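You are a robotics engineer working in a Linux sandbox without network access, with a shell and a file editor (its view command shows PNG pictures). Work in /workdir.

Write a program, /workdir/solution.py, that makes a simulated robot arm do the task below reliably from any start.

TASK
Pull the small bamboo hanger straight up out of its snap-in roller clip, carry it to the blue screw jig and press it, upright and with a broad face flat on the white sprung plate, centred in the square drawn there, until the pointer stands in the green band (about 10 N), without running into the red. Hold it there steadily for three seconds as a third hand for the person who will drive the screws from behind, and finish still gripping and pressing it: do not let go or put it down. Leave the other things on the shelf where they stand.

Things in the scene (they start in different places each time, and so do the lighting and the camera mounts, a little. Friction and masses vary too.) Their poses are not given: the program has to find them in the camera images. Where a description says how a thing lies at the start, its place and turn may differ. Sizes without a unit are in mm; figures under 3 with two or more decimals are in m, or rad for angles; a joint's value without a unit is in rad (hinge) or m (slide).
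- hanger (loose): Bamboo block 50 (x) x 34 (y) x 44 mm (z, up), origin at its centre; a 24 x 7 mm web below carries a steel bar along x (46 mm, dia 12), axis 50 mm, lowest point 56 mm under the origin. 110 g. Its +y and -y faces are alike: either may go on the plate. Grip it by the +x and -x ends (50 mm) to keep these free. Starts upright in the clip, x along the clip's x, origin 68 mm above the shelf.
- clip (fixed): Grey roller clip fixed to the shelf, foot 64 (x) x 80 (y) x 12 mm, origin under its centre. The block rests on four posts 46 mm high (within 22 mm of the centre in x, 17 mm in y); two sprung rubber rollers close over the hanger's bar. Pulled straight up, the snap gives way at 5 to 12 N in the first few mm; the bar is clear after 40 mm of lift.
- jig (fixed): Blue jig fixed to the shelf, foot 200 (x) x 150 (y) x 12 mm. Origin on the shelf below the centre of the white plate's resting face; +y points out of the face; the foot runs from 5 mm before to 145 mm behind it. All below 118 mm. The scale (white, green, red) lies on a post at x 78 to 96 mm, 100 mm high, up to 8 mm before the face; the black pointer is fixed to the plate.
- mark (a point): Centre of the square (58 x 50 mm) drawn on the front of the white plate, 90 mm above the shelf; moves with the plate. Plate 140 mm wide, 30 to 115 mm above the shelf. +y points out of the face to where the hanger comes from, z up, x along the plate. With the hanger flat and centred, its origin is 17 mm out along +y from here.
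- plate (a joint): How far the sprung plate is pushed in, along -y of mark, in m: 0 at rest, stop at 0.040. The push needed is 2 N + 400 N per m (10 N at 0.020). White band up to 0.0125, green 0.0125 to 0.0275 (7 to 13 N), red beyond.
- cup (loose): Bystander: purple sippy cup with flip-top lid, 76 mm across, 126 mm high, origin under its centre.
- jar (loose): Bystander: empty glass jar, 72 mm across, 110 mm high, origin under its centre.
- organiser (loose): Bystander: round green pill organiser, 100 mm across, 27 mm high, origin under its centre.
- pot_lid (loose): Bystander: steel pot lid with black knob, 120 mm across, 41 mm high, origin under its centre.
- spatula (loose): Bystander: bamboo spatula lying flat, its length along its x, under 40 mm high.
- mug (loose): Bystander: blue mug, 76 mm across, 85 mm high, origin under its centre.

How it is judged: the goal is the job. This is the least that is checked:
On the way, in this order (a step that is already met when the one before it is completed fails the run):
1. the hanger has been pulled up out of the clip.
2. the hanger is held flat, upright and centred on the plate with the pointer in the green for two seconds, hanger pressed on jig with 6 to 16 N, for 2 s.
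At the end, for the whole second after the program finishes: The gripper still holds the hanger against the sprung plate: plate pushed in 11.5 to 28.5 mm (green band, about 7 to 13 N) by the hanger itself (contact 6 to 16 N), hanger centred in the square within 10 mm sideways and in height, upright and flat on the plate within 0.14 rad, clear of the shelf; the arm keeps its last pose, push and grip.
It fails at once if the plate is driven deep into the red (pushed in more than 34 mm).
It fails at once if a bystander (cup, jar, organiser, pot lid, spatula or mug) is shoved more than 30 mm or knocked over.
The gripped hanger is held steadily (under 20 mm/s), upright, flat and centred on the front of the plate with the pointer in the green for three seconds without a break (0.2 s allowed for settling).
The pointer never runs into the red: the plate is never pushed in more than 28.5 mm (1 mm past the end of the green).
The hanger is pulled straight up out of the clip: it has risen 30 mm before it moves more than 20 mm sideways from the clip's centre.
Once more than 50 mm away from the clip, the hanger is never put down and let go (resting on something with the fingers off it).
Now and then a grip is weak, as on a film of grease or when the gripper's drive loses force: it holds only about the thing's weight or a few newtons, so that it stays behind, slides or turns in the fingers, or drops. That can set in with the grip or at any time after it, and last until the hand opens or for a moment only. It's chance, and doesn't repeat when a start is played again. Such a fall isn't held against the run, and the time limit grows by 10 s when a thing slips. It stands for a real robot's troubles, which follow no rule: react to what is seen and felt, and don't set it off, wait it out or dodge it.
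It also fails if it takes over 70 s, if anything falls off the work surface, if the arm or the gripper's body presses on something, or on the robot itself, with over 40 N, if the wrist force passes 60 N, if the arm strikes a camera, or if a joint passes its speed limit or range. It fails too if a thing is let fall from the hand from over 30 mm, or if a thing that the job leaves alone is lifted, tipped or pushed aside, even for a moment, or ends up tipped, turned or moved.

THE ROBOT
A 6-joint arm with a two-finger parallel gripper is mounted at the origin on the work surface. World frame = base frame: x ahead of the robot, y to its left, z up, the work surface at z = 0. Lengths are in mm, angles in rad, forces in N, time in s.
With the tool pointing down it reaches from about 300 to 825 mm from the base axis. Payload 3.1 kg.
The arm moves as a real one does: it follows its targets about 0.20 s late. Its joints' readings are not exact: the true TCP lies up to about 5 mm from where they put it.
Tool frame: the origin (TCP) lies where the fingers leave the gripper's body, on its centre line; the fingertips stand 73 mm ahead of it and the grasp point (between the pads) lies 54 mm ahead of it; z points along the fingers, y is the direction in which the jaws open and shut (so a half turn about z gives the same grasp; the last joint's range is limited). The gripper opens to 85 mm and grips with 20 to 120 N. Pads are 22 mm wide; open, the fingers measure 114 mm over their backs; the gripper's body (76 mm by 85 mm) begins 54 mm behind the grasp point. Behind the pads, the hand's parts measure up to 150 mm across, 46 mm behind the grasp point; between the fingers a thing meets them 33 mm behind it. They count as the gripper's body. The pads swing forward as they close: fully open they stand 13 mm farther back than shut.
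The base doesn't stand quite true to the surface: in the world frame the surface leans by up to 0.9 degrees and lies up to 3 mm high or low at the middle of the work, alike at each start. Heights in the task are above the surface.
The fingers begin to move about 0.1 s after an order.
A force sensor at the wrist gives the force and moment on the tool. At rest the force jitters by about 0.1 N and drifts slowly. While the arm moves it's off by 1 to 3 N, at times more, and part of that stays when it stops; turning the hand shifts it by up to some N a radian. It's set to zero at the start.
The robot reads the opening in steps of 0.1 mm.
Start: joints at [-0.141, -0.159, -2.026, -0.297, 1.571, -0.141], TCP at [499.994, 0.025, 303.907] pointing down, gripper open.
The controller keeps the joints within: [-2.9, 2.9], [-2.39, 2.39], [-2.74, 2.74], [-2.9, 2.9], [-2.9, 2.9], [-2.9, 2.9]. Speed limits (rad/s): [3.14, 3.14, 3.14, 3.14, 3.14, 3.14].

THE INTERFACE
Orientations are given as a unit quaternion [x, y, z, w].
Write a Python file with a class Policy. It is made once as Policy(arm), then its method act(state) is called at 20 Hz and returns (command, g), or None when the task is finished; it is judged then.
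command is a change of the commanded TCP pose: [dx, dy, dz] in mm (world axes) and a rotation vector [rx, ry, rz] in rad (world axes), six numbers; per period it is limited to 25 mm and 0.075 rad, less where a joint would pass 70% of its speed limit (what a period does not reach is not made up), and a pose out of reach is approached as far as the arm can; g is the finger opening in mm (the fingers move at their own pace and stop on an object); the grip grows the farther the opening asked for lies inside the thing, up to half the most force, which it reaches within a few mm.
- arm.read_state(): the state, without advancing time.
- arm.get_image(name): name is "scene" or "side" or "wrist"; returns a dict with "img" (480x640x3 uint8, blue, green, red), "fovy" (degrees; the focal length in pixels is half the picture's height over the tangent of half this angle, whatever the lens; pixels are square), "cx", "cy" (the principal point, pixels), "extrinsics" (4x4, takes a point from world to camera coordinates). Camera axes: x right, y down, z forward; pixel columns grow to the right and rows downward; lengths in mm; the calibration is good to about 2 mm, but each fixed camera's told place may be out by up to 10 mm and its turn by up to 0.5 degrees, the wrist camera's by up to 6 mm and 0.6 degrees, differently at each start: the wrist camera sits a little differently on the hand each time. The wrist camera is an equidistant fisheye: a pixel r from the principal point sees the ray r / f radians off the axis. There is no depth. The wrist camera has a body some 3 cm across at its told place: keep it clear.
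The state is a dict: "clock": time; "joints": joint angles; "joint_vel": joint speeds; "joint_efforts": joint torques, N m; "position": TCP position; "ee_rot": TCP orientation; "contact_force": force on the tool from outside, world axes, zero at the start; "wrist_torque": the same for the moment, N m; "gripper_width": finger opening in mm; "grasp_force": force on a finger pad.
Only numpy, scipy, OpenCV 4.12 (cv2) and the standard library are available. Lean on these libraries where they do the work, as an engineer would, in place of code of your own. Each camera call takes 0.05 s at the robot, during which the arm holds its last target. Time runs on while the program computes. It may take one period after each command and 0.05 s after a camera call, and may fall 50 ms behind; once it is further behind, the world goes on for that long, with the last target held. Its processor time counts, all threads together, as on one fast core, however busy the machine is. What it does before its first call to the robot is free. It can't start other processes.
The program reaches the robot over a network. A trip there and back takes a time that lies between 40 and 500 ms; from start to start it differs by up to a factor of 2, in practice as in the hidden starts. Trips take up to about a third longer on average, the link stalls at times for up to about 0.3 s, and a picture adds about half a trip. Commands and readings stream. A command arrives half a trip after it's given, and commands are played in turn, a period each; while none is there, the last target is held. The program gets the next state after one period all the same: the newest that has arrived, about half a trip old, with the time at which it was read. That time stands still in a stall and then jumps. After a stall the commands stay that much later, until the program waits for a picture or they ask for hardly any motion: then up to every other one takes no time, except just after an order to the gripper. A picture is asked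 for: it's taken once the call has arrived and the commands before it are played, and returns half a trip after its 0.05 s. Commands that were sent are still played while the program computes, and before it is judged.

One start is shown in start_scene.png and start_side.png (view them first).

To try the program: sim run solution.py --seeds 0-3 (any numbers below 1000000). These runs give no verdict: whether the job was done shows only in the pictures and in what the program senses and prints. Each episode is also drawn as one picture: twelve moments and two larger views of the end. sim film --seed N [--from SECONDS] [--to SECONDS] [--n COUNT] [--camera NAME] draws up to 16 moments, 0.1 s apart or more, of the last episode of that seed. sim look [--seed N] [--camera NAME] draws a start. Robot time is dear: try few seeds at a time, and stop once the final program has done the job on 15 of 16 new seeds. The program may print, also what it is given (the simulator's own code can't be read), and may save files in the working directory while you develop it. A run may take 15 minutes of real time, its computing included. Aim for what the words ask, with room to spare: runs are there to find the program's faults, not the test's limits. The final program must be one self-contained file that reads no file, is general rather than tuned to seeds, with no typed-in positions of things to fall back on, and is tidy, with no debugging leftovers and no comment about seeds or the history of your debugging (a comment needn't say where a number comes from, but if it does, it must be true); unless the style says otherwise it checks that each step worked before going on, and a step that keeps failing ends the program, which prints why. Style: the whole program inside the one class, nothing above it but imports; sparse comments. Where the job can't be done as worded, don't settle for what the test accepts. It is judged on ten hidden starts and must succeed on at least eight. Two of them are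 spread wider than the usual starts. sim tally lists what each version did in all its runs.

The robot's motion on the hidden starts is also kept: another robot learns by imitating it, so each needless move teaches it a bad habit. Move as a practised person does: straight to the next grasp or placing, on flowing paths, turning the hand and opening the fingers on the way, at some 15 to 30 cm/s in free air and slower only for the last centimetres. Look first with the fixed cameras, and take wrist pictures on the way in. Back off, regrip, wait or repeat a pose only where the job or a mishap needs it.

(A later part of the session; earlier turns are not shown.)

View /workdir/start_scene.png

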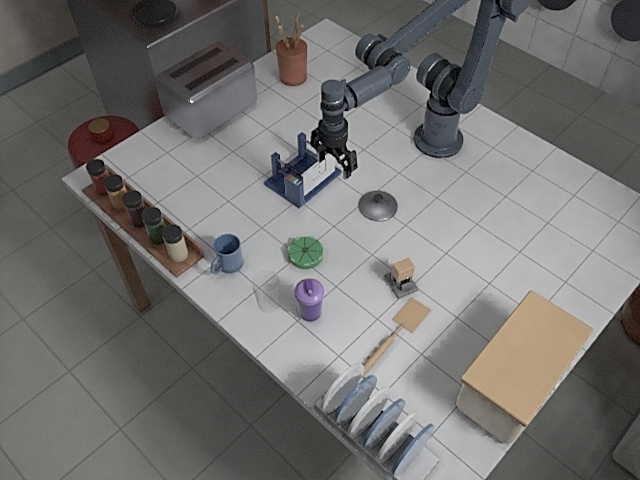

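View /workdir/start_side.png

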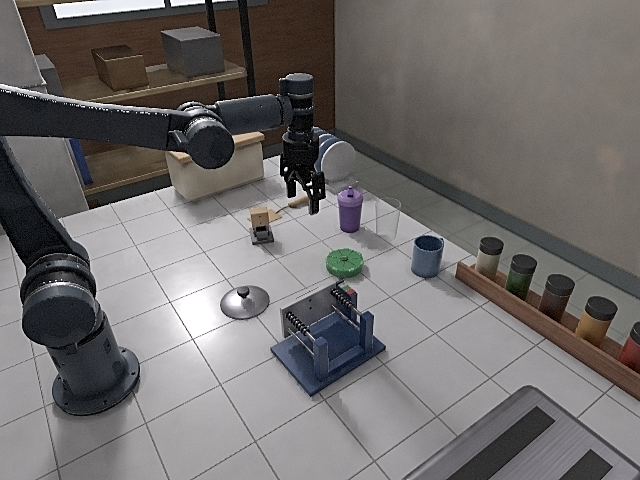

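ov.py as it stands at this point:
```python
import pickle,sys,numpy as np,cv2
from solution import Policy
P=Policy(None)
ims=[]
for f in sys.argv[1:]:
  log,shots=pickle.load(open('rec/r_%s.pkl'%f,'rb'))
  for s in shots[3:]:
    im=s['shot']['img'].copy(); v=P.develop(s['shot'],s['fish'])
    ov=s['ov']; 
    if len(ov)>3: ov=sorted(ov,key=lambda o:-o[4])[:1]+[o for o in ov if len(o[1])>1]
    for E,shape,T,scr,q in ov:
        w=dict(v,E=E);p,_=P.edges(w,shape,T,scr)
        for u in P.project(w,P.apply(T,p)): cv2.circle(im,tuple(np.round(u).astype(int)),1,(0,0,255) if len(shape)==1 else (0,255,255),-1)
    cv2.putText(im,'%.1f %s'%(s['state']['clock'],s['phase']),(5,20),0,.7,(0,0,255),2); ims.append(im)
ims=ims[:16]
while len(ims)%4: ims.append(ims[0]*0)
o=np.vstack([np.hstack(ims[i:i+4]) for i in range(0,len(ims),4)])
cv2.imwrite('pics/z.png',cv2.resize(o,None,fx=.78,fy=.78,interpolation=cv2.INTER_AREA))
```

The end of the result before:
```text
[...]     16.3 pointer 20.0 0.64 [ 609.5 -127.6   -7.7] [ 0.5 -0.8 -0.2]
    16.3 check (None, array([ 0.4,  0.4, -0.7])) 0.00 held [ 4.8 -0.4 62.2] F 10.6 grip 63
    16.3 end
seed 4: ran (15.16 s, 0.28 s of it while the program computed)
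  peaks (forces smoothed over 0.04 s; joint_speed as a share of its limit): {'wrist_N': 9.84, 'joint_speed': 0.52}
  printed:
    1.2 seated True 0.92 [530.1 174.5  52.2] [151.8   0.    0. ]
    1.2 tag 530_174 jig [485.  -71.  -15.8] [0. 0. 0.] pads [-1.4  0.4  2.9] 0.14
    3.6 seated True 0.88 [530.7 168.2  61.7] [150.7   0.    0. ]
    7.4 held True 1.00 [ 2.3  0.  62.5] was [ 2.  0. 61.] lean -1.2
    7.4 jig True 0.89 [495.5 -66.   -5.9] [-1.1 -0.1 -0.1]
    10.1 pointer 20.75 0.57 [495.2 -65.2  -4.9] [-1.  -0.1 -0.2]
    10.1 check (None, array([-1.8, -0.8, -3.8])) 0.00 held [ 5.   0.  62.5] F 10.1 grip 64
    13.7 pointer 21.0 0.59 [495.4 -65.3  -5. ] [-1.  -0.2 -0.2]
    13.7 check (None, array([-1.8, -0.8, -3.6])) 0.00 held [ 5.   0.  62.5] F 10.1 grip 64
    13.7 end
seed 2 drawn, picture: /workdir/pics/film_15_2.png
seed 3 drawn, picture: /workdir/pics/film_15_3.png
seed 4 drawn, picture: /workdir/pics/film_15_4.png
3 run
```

```bash
cd /workdir; python3 ov.py 505_135 481_246 530_174; cat > tl.py <<'E'
import pickle,sys,numpy as np,cv2
from scipy.spatial.transform import Rotation as R
np.set_printoptions(precision=1,suppress=True,linewidth=170)
log,shots=pickle.load(open('rec/r_%s.pkl'%sys.argv[1],'rb'))
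for st,q,g in log[::int(sys.argv[4])]:
  if float(sys.argv[2])<st['clock']<float(sys.argv[3]):
    M=R.from_quat(st['ee_rot'])
    print('%.2f'%st['clock'],q[:3],np.degrees(q[3:]),st['position']+M.apply([0,0,54]),'F',st['contact_force'],'g',g,'%.1f %.1f'%(st['gripper_width'],st['grasp_force']),'q6 %.2f'%st['joints'][5])
E
python3 tl.py 505_135 3.4 7 1;python3 tl.py 481_246 3.6 5.5 1
```

View /workdir/pics/z.png

```text
3.58 [506.1 136.7 128.9] [-119.6   -0. ] [506.1 134.6 130.4] F [-2.7 -0.5 -0.4] g 68 85.0 0.0 q6 2.20
3.63 [506.1 136.6 126.4] [-119.5   -0. ] [506.2 135.1 130.3] F [-2.8 -0.6 -0.5] g 68 85.0 0.0 q6 2.21
3.67 [505.9 136.5 122.1] [-119.3   -0. ] [506.2 135.3 130.3] F [-2.8 -0.7 -0.4] g 68 85.0 0.0 q6 2.21
3.72 [505.8 136.3 116.2] [-119.1   -0. ] [506.2 135.7 130.2] F [-2.9 -0.7 -0.5] g 68 85.0 0.0 q6 2.21
3.77 [505.7 136.1 109.2] [-118.9   -0. ] [506.2 135.9 130.2] F [-3.1 -0.4 -0.5] g 68 85.0 0.0 q6 2.21
3.80 [505.5 135.9 101.9] [-118.8   -0. ] [506.2 136.1 130.2] F [-2.8 -0.5 -0.3] g 68 85.0 0.0 q6 2.22
3.85 [505.5 135.9  94.9] [-118.7   -0. ] [506.2 136.3 130.1] F [-3.  -0.5 -0.1] g 68 84.5 0.0 q6 2.22
3.93 [505.4 135.8  88.3] [-118.7   -0. ] [506.3 136.5 129.7] F [-2.7 -0.4 -0.2] g 68 74.0 0.0 q6 2.22
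3.98 [505.4 135.8  82.2] [-118.6   -0. ] [506.3 136.6 128.7] F [-2.5 -0.2 -0.2] g 68 68.4 0.0 q6 2.22
4.03 [505.4 135.8  76.7] [-118.6   -0. ] [506.4 136.6 126.7] F [-2.2 -0.6 -0.2] g 68 68.0 0.0 q6 2.22
4.08 [505.4 135.8  71.9] [-118.6   -0. ] [506.1 136.6 123.5] F [-2.7 -1.  -0.5] g 68 68.0 0.0 q6 2.22
4.12 [505.4 135.8  68.1] [-118.6   -0. ] [506.  136.6 120.4] F [-3.3 -0.6 -0.1] g 68 68.0 0.0 q6 2.21
4.17 [505.4 135.8  65.3] [-118.6   -0. ] [506.1 136.5 116. ] F [-3.8 -0.3  0.1] g 68 68.0 0.0 q6 2.21
4.22 [505.4 135.8  63.6] [-118.6   -0. ] [506.  136.6 111.5] F [-2.7 -0.3 -0.2] g 68 68.0 0.0 q6 2.21
4.28 [505.4 135.8  62.6] [-118.6   -0. ] [505.7 136.5 104.4] F [-2.5 -0.3 -0.2] g 68 68.0 0.0 q6 2.21
4.33 [505.4 135.8  62.2] [-118.6   -0. ] [505.5 136.5  98.3] F [-2.4 -0.6 -0.7] g 68 68.0 0.0 q6 2.20
4.38 [505.4 135.8  62.1] [-118.6   -0. ] [505.4 136.5  92.3] F [-3.5 -0.6 -0.5] g 68 68.0 0.0 q6 2.20
4.40 [505.4 135.8  62.1] [-118.6   -0. ] [505.4 136.5  89.4] F [-3.3 -0.6 -0.8] g 68 68.0 0.0 q6 2.20
4.45 [505.4 135.8  62.1] [-118.6   -0. ] [505.3 136.5  83.8] F [-2.8  0.  -0.7] g 68 68.0 0.0 q6 2.20
4.50 [505.4 135.8  62.1] [-118.6   -0. ] [505.1 136.4  78.5] F [-3.5  0.1 -0. ] g 68 68.0 0.0 q6 2.20
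4.58 [505.4 135.8  62.1] [-118.6   -0. ] [505.  136.4  71.5] F [-2.9 -0.5 -0.8] g 40 68.0 0.0 q6 2.20
4.62 [505.4 135.8  62.1] [-118.6   -0. ] [505.  136.4  68.9] F [-2.9 -0.8 -0.6] g 40 68.0 0.0 q6 2.20
4.68 [505.4 135.8  62.1] [-118.6   -0. ] [505.  136.4  66.2] F [-2.9 -0.7 -0.4] g 40 68.0 0.0 q6 2.20
4.73 [505.4 135.8  62.1] [-118.6   -0. ] [505.1 136.4  64.7] F [-2.5 -0.6 -0.3] g 40 68.0 0.0 q6 2.20
4.78 [505.4 135.8  62.1] [-118.6   -0. ] [505.2 136.4  63.8] F [-2.7 -0.5 -0.7] g 40 68.0 0.0 q6 2.20
4.82 [505.4 135.8  62.1] [-118.6   -0. ] [505.2 136.4  63.4] F [-2.6 -0.3 -0.7] g 40 68.0 0.0 q6 2.20
4.88 [505.4 135.8  62.1] [-118.6   -0. ] [505.3 136.4  62.9] F [-2.6 -0.6 -0.5] g 40 68.0 0.0 q6 2.20
4.92 [505.4 135.8  62.1] [-118.6   -0. ] [505.3 136.5  62.8] F [-2.8 -0.6 -0.6] g 40 68.0 0.0 q6 2.20
4.97 [505.4 135.8  62.1] [-118.6   -0. ] [505.4 136.5  62.6] F [-2.8 -0.6 -0.5] g 40 65.5 0.0 q6 2.20
5.02 [505.4 135.8  62.1] [-118.6   -0. ] [505.4 136.5  62.5] F [-2.8 -0.4 -0.7] g 40 58.6 0.0 q6 2.20
5.08 [505.4 135.8  62.1] [-118.6   -0. ] [505.5 136.2  62.5] F [-6.3 -2.6  4.7] g 40 50.0 4.7 q6 2.20
5.12 [505.4 135.8  62.2] [-118.6   -0. ] [505.7 135.9  62.7] F [-3.1 -0.3  5.6] g 40 49.4 65.9 q6 2.20
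5.17 [505.4 135.8  62.5] [-118.6   -0. ] [505.7 136.   62.7] F [-3.9 -0.7  3.4] g 40 49.4 65.1 q6 2.20
5.23 [505.4 135.8  63.3] [-118.6   -0. ] [505.8 135.9  62.7] F [-2.7 -0.5 -0.5] g 40 49.4 65.1 q6 2.20
5.28 [505.4 135.8  64.8] [-118.6   -0. ] [505.7 135.9  62.7] F [-2.8 -0.5  0.2] g 40 49.4 64.9 q6 2.20
5.32 [505.4 135.8  67.3] [-118.6   -0. ] [505.7 135.9  62.7] F [-2.7 -0.4  0.1] g 40 49.4 64.9 q6 2.20
5.34 [505.4 135.8  71.3] [-118.6   -0. ] [505.7 135.9  62.6] F [-2.5 -0.3 -0.1] g 40 49.8 25.7 q6 2.20
5.42 [505.4 135.8  76.8] [-118.6   -0. ] [505.7 135.8  62.4] F [-2.4 -0.4 -0.1] g 40 49.9 4.6 q6 2.20
5.47 [505.4 135.8  83.5] [-118.6   -0. ] [505.6 135.8  62.3] F [-2.5 -0.5 -0.1] g 40 49.9 4.2 q6 2.20
5.52 [505.4 135.8  91.2] [-118.6   -0. ] [505.6 135.8  62.3] F [-2.5 -0.5 -0.1] g 40 49.9 4.1 q6 2.20
5.56 [505.4 135.8  99.5] [-118.6   -0. ] [505.6 135.8  62.3] F [-2.5 -0.5 -0.1] g 40 49.9 4.1 q6 2.20
5.62 [505.4 135.8 107.8] [-118.6   -0. ] [505.6 135.8  62.3] F [-2.8 -0.3 -0.1] g 40 49.9 4.1 q6 2.20
5.68 [505.4 135.5 116. ] [-118.6   -0. ] [505.5 135.7  62.2] F [-1.7 -0.5  0.1] g 40 49.9 4.1 q6 2.20
5.72 [505.1 133.9 123.3] [-118.6   -0. ] [504.9 135.3  61.9] F [-1.9 -0.7 -0.5] g 40 49.9 4.1 q6 2.20
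5.77 [504.4 130.2 129.2] [-118.4   -0. ] [503.9 134.9  62.4] F [-2.3 -0.7 -1.4] g 40 49.9 4.0 q6 2.20
5.83 [503.3 123.7 133.2] [-118.2   -0. ] [502.9 134.9  65.8] F [-2.3 -0.3 -1.3] g 40 49.9 3.6 q6 2.20
5.88 [501.6 114.3 135.4] [-117.8   -0. ] [502.1 134.8  68.9] F [-2.4 -1.4 -1.3] g 40 49.9 3.3 q6 2.20
5.93 [499.6 102.7 136.1] [-117.4   -0. ] [501.6 134.7  74.8] F [-3.  -1.6 -2.1] g 40 49.9 2.7 q6 2.20
5.98 [497.4  90.  136. ] [-116.9   -0. ] [501.7 134.8  81.3] F [-2.9 -0.2 -1.3] g 40 49.9 2.8 q6 2.20
6.03 [495.   76.9 135.6] [-116.4   -0. ] [501.9 134.9  88.4] F [-3.8  0.1 -0.4] g 40 49.9 3.8 q6 2.20
6.08 [492.7  63.8 135.3] [-115.9   -0. ] [502.  135.   95.9] F [-3.9 -0.4 -0.9] g 40 49.8 4.1 q6 2.20
6.13 [490.4  50.7 135. ] [-115.4   -0. ] [502.1 134.8 103.6] F [-2.9 -0.1 -0.8] g 40 46.3 0.0 q6 2.20
6.18 [490.5  51.  135. ] [-115.4   -0. ] [502.1 133.6 111. ] F [-2.7  0.5 -0.2] g 85 40.4 0.0 q6 2.19
6.22 [490.7  52.5 134.9] [-115.5   -0. ] [501.5 131.9 116.3] F [-2.7 -0.1 -0.2] g 85 40.0 0.0 q6 2.18
6.25 [491.3  55.9 134.8] [-115.6   -0. ] [501.  130.6 119.1] F [-3.  -0.8 -0.1] g 85 40.0 0.0 q6 2.18
6.30 [492.4  62.  134.6] [-115.9   -0. ] [500.4 127.7 124.6] F [-2.7  0.3 -1.3] g 85 40.0 0.0 q6 2.16
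6.38 [493.9  70.7 134.3] [-116.2   -0. ] [501.2 115.8 132.1] F [-2.1 -0.   0.5] g 85 40.0 0.0 q6 2.13
6.41 [495.8  81.4 133.9] [-116.6   -0. ] [500.2 109.  133.3] F [-2.9 -0.3 -0.3] g 85 40.0 0.0 q6 2.11
6.47 [497.9  93.3 133.6] [-117.   -0.] [497.6  94.4 134.3] F [-2.2  0.8  0.1] g 85 40.0 0.0 q6 2.08
6.53 [500.  105.1 133.2] [-117.5   -0. ] [495.6  80.5 134.8] F [-1.5 -1.  -0.6] g 85 40.0 0.0 q6 2.04
6.58 [501.9 115.8 132.8] [-117.9   -0. ] [494.5  69.  134.9] F [-2.5 -1.1 -1. ] g 85 44.7 0.0 q6 2.02
6.63 [503.4 124.5 132.5] [-118.2   -0. ] [493.7  60.9 134.9] F [-2.9 -1.4 -0.5] g 85 52.0 0.0 q6 2.01
6.67 [504.5 130.6 132.3] [-118.5   -0. ] [492.9  60.7 134.9] F [-3.4 -0.1 -0.9] g 85 58.1 0.0 q6 2.00
6.72 [505.1 134.1 132.2] [-118.6   -0. ] [492.8  60.3 134.8] F [-2.5 -0.8 -1. ] g 85 64.1 0.0 q6 2.00
6.74 [505.4 135.5 132.1] [-118.6   -0. ] [492.8  59.9 134.8] F [-1.9 -1.  -0.8] g 85 67.7 0.0 q6 2.00
6.83 [505.4 135.8 132.1] [-118.6   -0. ] [492.2  66.1 134.1] F [-2.4 -0.3  0.1] g 85 79.0 0.0 q6 2.02
6.87 [505.4 135.8 131.9] [-118.7   -0. ] [492.4  72.  133. ] F [-2.8 -1.  -0.3] g 68 84.0 0.0 q6 2.04
3.63 [481.2 242.5  61.9] [-84.4  -0. ] [482.9 244.7  94.9] F [ 0.3 -2.2 -0.8] g 68 68.0 0.0 q6 1.81
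3.68 [481.2 242.5  61.8] [-84.4  -0. ] [483.1 244.1  89.1] F [ 0.3 -1.8 -0.4] g 68 68.0 0.0 q6 1.81
3.73 [481.2 242.5  61.8] [-84.4  -0. ] [483.2 243.5  83.6] F [ 0.1 -2.1 -0.3] g 68 68.0 0.0 q6 1.81
3.79 [481.2 242.5  61.8] [-84.4  -0. ] [483.4 242.8  77.9] F [ 0.3 -1.4 -0.9] g 68 68.0 0.0 q6 1.81
3.85 [481.2 242.5  61.8] [-84.4  -0. ] [483.5 241.9  73. ] F [-0.2 -2.1 -0.9] g 68 68.0 0.0 q6 1.81
3.89 [481.2 242.5  61.8] [-84.4  -0. ] [483.5 241.1  70.1] F [-0.1 -1.8 -1. ] g 40 68.0 0.0 q6 1.81
3.93 [481.2 242.5  61.8] [-84.4  -0. ] [483.6 240.4  67.8] F [ 0.2 -1.9 -0.6] g 40 68.0 0.0 q6 1.81
3.98 [481.2 242.5  61.8] [-84.4  -0. ] [483.5 239.9  65.8] F [-0.1 -1.9 -0.7] g 40 68.0 0.0 q6 1.81
4.04 [481.2 242.5  61.8] [-84.4  -0. ] [483.1 240.3  64.3] F [ 0.1 -2.1 -0.8] g 40 68.0 0.0 q6 1.81
4.07 [481.2 242.5  61.8] [-84.4  -0. ] [483.1 240.2  63.9] F [ 0.1 -2.1 -0.7] g 40 68.0 0.0 q6 1.81
4.12 [481.2 242.5  61.8] [-84.4  -0. ] [483.  240.2  63.2] F [-0.  -1.9 -0.6] g 40 68.0 0.0 q6 1.81
4.18 [481.2 242.5  61.8] [-84.4  -0. ] [483.  240.   62.8] F [ 0.2 -2.1 -0.8] g 40 68.0 0.0 q6 1.81
4.22 [481.2 242.5  61.8] [-84.4  -0. ] [482.8 240.2  62.6] F [ 0.4 -2.1 -0.7] g 40 64.5 0.0 q6 1.81
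4.28 [481.2 242.5  61.8] [-84.4  -0. ] [482.5 240.7  62.4] F [ 0.2 -1.9 -0.6] g 40 57.3 0.0 q6 1.81
4.34 [481.2 242.5  61.9] [-84.4  -0. ] [482.5 241.2  62.7] F [-0.4 -2.5 -1.8] g 40 49.4 63.3 q6 1.81
4.38 [481.2 242.5  62.2] [-84.4  -0. ] [482.5 241.   62.5] F [-2.7 -3.3  9.1] g 40 49.4 64.8 q6 1.81
4.44 [481.2 242.5  63. ] [-84.4  -0. ] [482.3 241.3  62.5] F [ 0.5 -2.9  1.8] g 40 49.4 64.0 q6 1.81
4.48 [481.2 242.5  64.4] [-84.4  -0. ] [482.3 241.4  62.5] F [ 0.  -3.2  1.3] g 40 49.4 63.7 q6 1.81
4.53 [481.2 242.5  67. ] [-84.4  -0. ] [482.3 241.5  62.6] F [ 0.7 -3.2 -0.4] g 40 49.4 63.6 q6 1.81
4.58 [481.2 242.5  71. ] [-84.4  -0. ] [482.2 241.6  62.6] F [ 1.1 -3.5 -0.1] g 40 49.4 63.6 q6 1.81
4.62 [481.2 242.5  76.5] [-84.4  -0. ] [482.2 241.8  62.6] F [ 1.1 -3.2  0.2] g 40 49.5 45.0 q6 1.81
4.66 [481.2 242.5  83.2] [-84.4  -0. ] [482.1 242.   62.5] F [ 1.3 -3.1  0.9] g 40 49.7 37.4 q6 1.81
4.73 [481.2 242.5  90.9] [-84.4  -0. ] [482.  242.2  62.5] F [ 1.4 -3.1  0.6] g 40 49.7 35.3 q6 1.81
4.78 [481.2 242.5  99.1] [-84.4  -0. ] [482.  242.3  62.5] F [ 1.5 -3.2  0.5] g 40 49.7 35.1 q6 1.81
4.81 [481.2 242.5 107.5] [-84.4  -0. ] [481.9 242.4  62.5] F [ 1.5 -3.1  0.6] g 40 49.7 35.1 q6 1.81
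4.88 [481.4 242.2 115.7] [-84.4  -0. ] [481.5 242.4  62.5] F [ 2.3 -2.2  1.4] g 40 49.7 34.8 q6 1.81
4.94 [482.  240.8 123. ] [-84.4  -0. ] [479.5 242.1  63. ] F [ 1.8 -1.7 -5. ] g 40 49.7 34.1 q6 1.81
5.00 [483.5 237.3 128.9] [-84.5  -0. ] [478.4 241.7  66.1] F [ 2.4 -2.1 -4.4] g 40 49.7 30.9 q6 1.81
5.05 [486.2 231.2 132.9] [-84.6  -0. ] [477.6 241.5  70.4] F [ 2.2 -2.3 -4.1] g 40 49.7 26.5 q6 1.81
5.10 [490.  222.5 135.1] [-84.7  -0. ] [477.2 241.3  75.8] F [ 1.7 -2.6 -3.7] g 40 49.7 21.9 q6 1.81
5.14 [494.7 211.8 135.8] [-84.9  -0. ] [477.3 241.4  81.4] F [ 1.3 -1.9 -2.9] g 40 49.5 22.0 q6 1.81
5.17 [499.8 200.  135.7] [-85.2  -0. ] [477.2 241.5  86.1] F [ 1.  -2.3 -3.6] g 40 49.3 30.1 q6 1.81
5.24 [505.1 187.8 135.4] [-85.4  -0. ] [477.1 241.4  95.6] F [ 0.5 -3.  -3.2] g 40 48.7 34.6 q6 1.81
5.29 [505.  188.1 135.4] [-85.4  -0. ] [477.4 241.6 103.1] F [ 0.4 -1.7 -2.1] g 85 44.5 0.0 q6 1.81
5.34 [504.4 189.4 135.3] [-85.4  -0. ] [478.1 241.6 110.7] F [-0.1 -1.6 -0. ] g 85 40.2 0.0 q6 1.80
5.39 [503.1 192.5 135.1] [-85.3  -0. ] [478.6 240.9 116.9] F [ 0.1 -1.6  0. ] g 85 40.0 0.0 q6 1.80
5.42 [500.7 198.  134.7] [-85.2  -0. ] [478.9 240.1 120.2] F [-0.1 -1.6 -0.1] g 85 40.0 0.0 q6 1.79
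5.49 [497.3 205.8 134.2] [-85.1  -0. ] [482.1 234.1 125.4] F [-0.7  0.2 -0.9] g 85 40.0 0.0 q6 1.78
```

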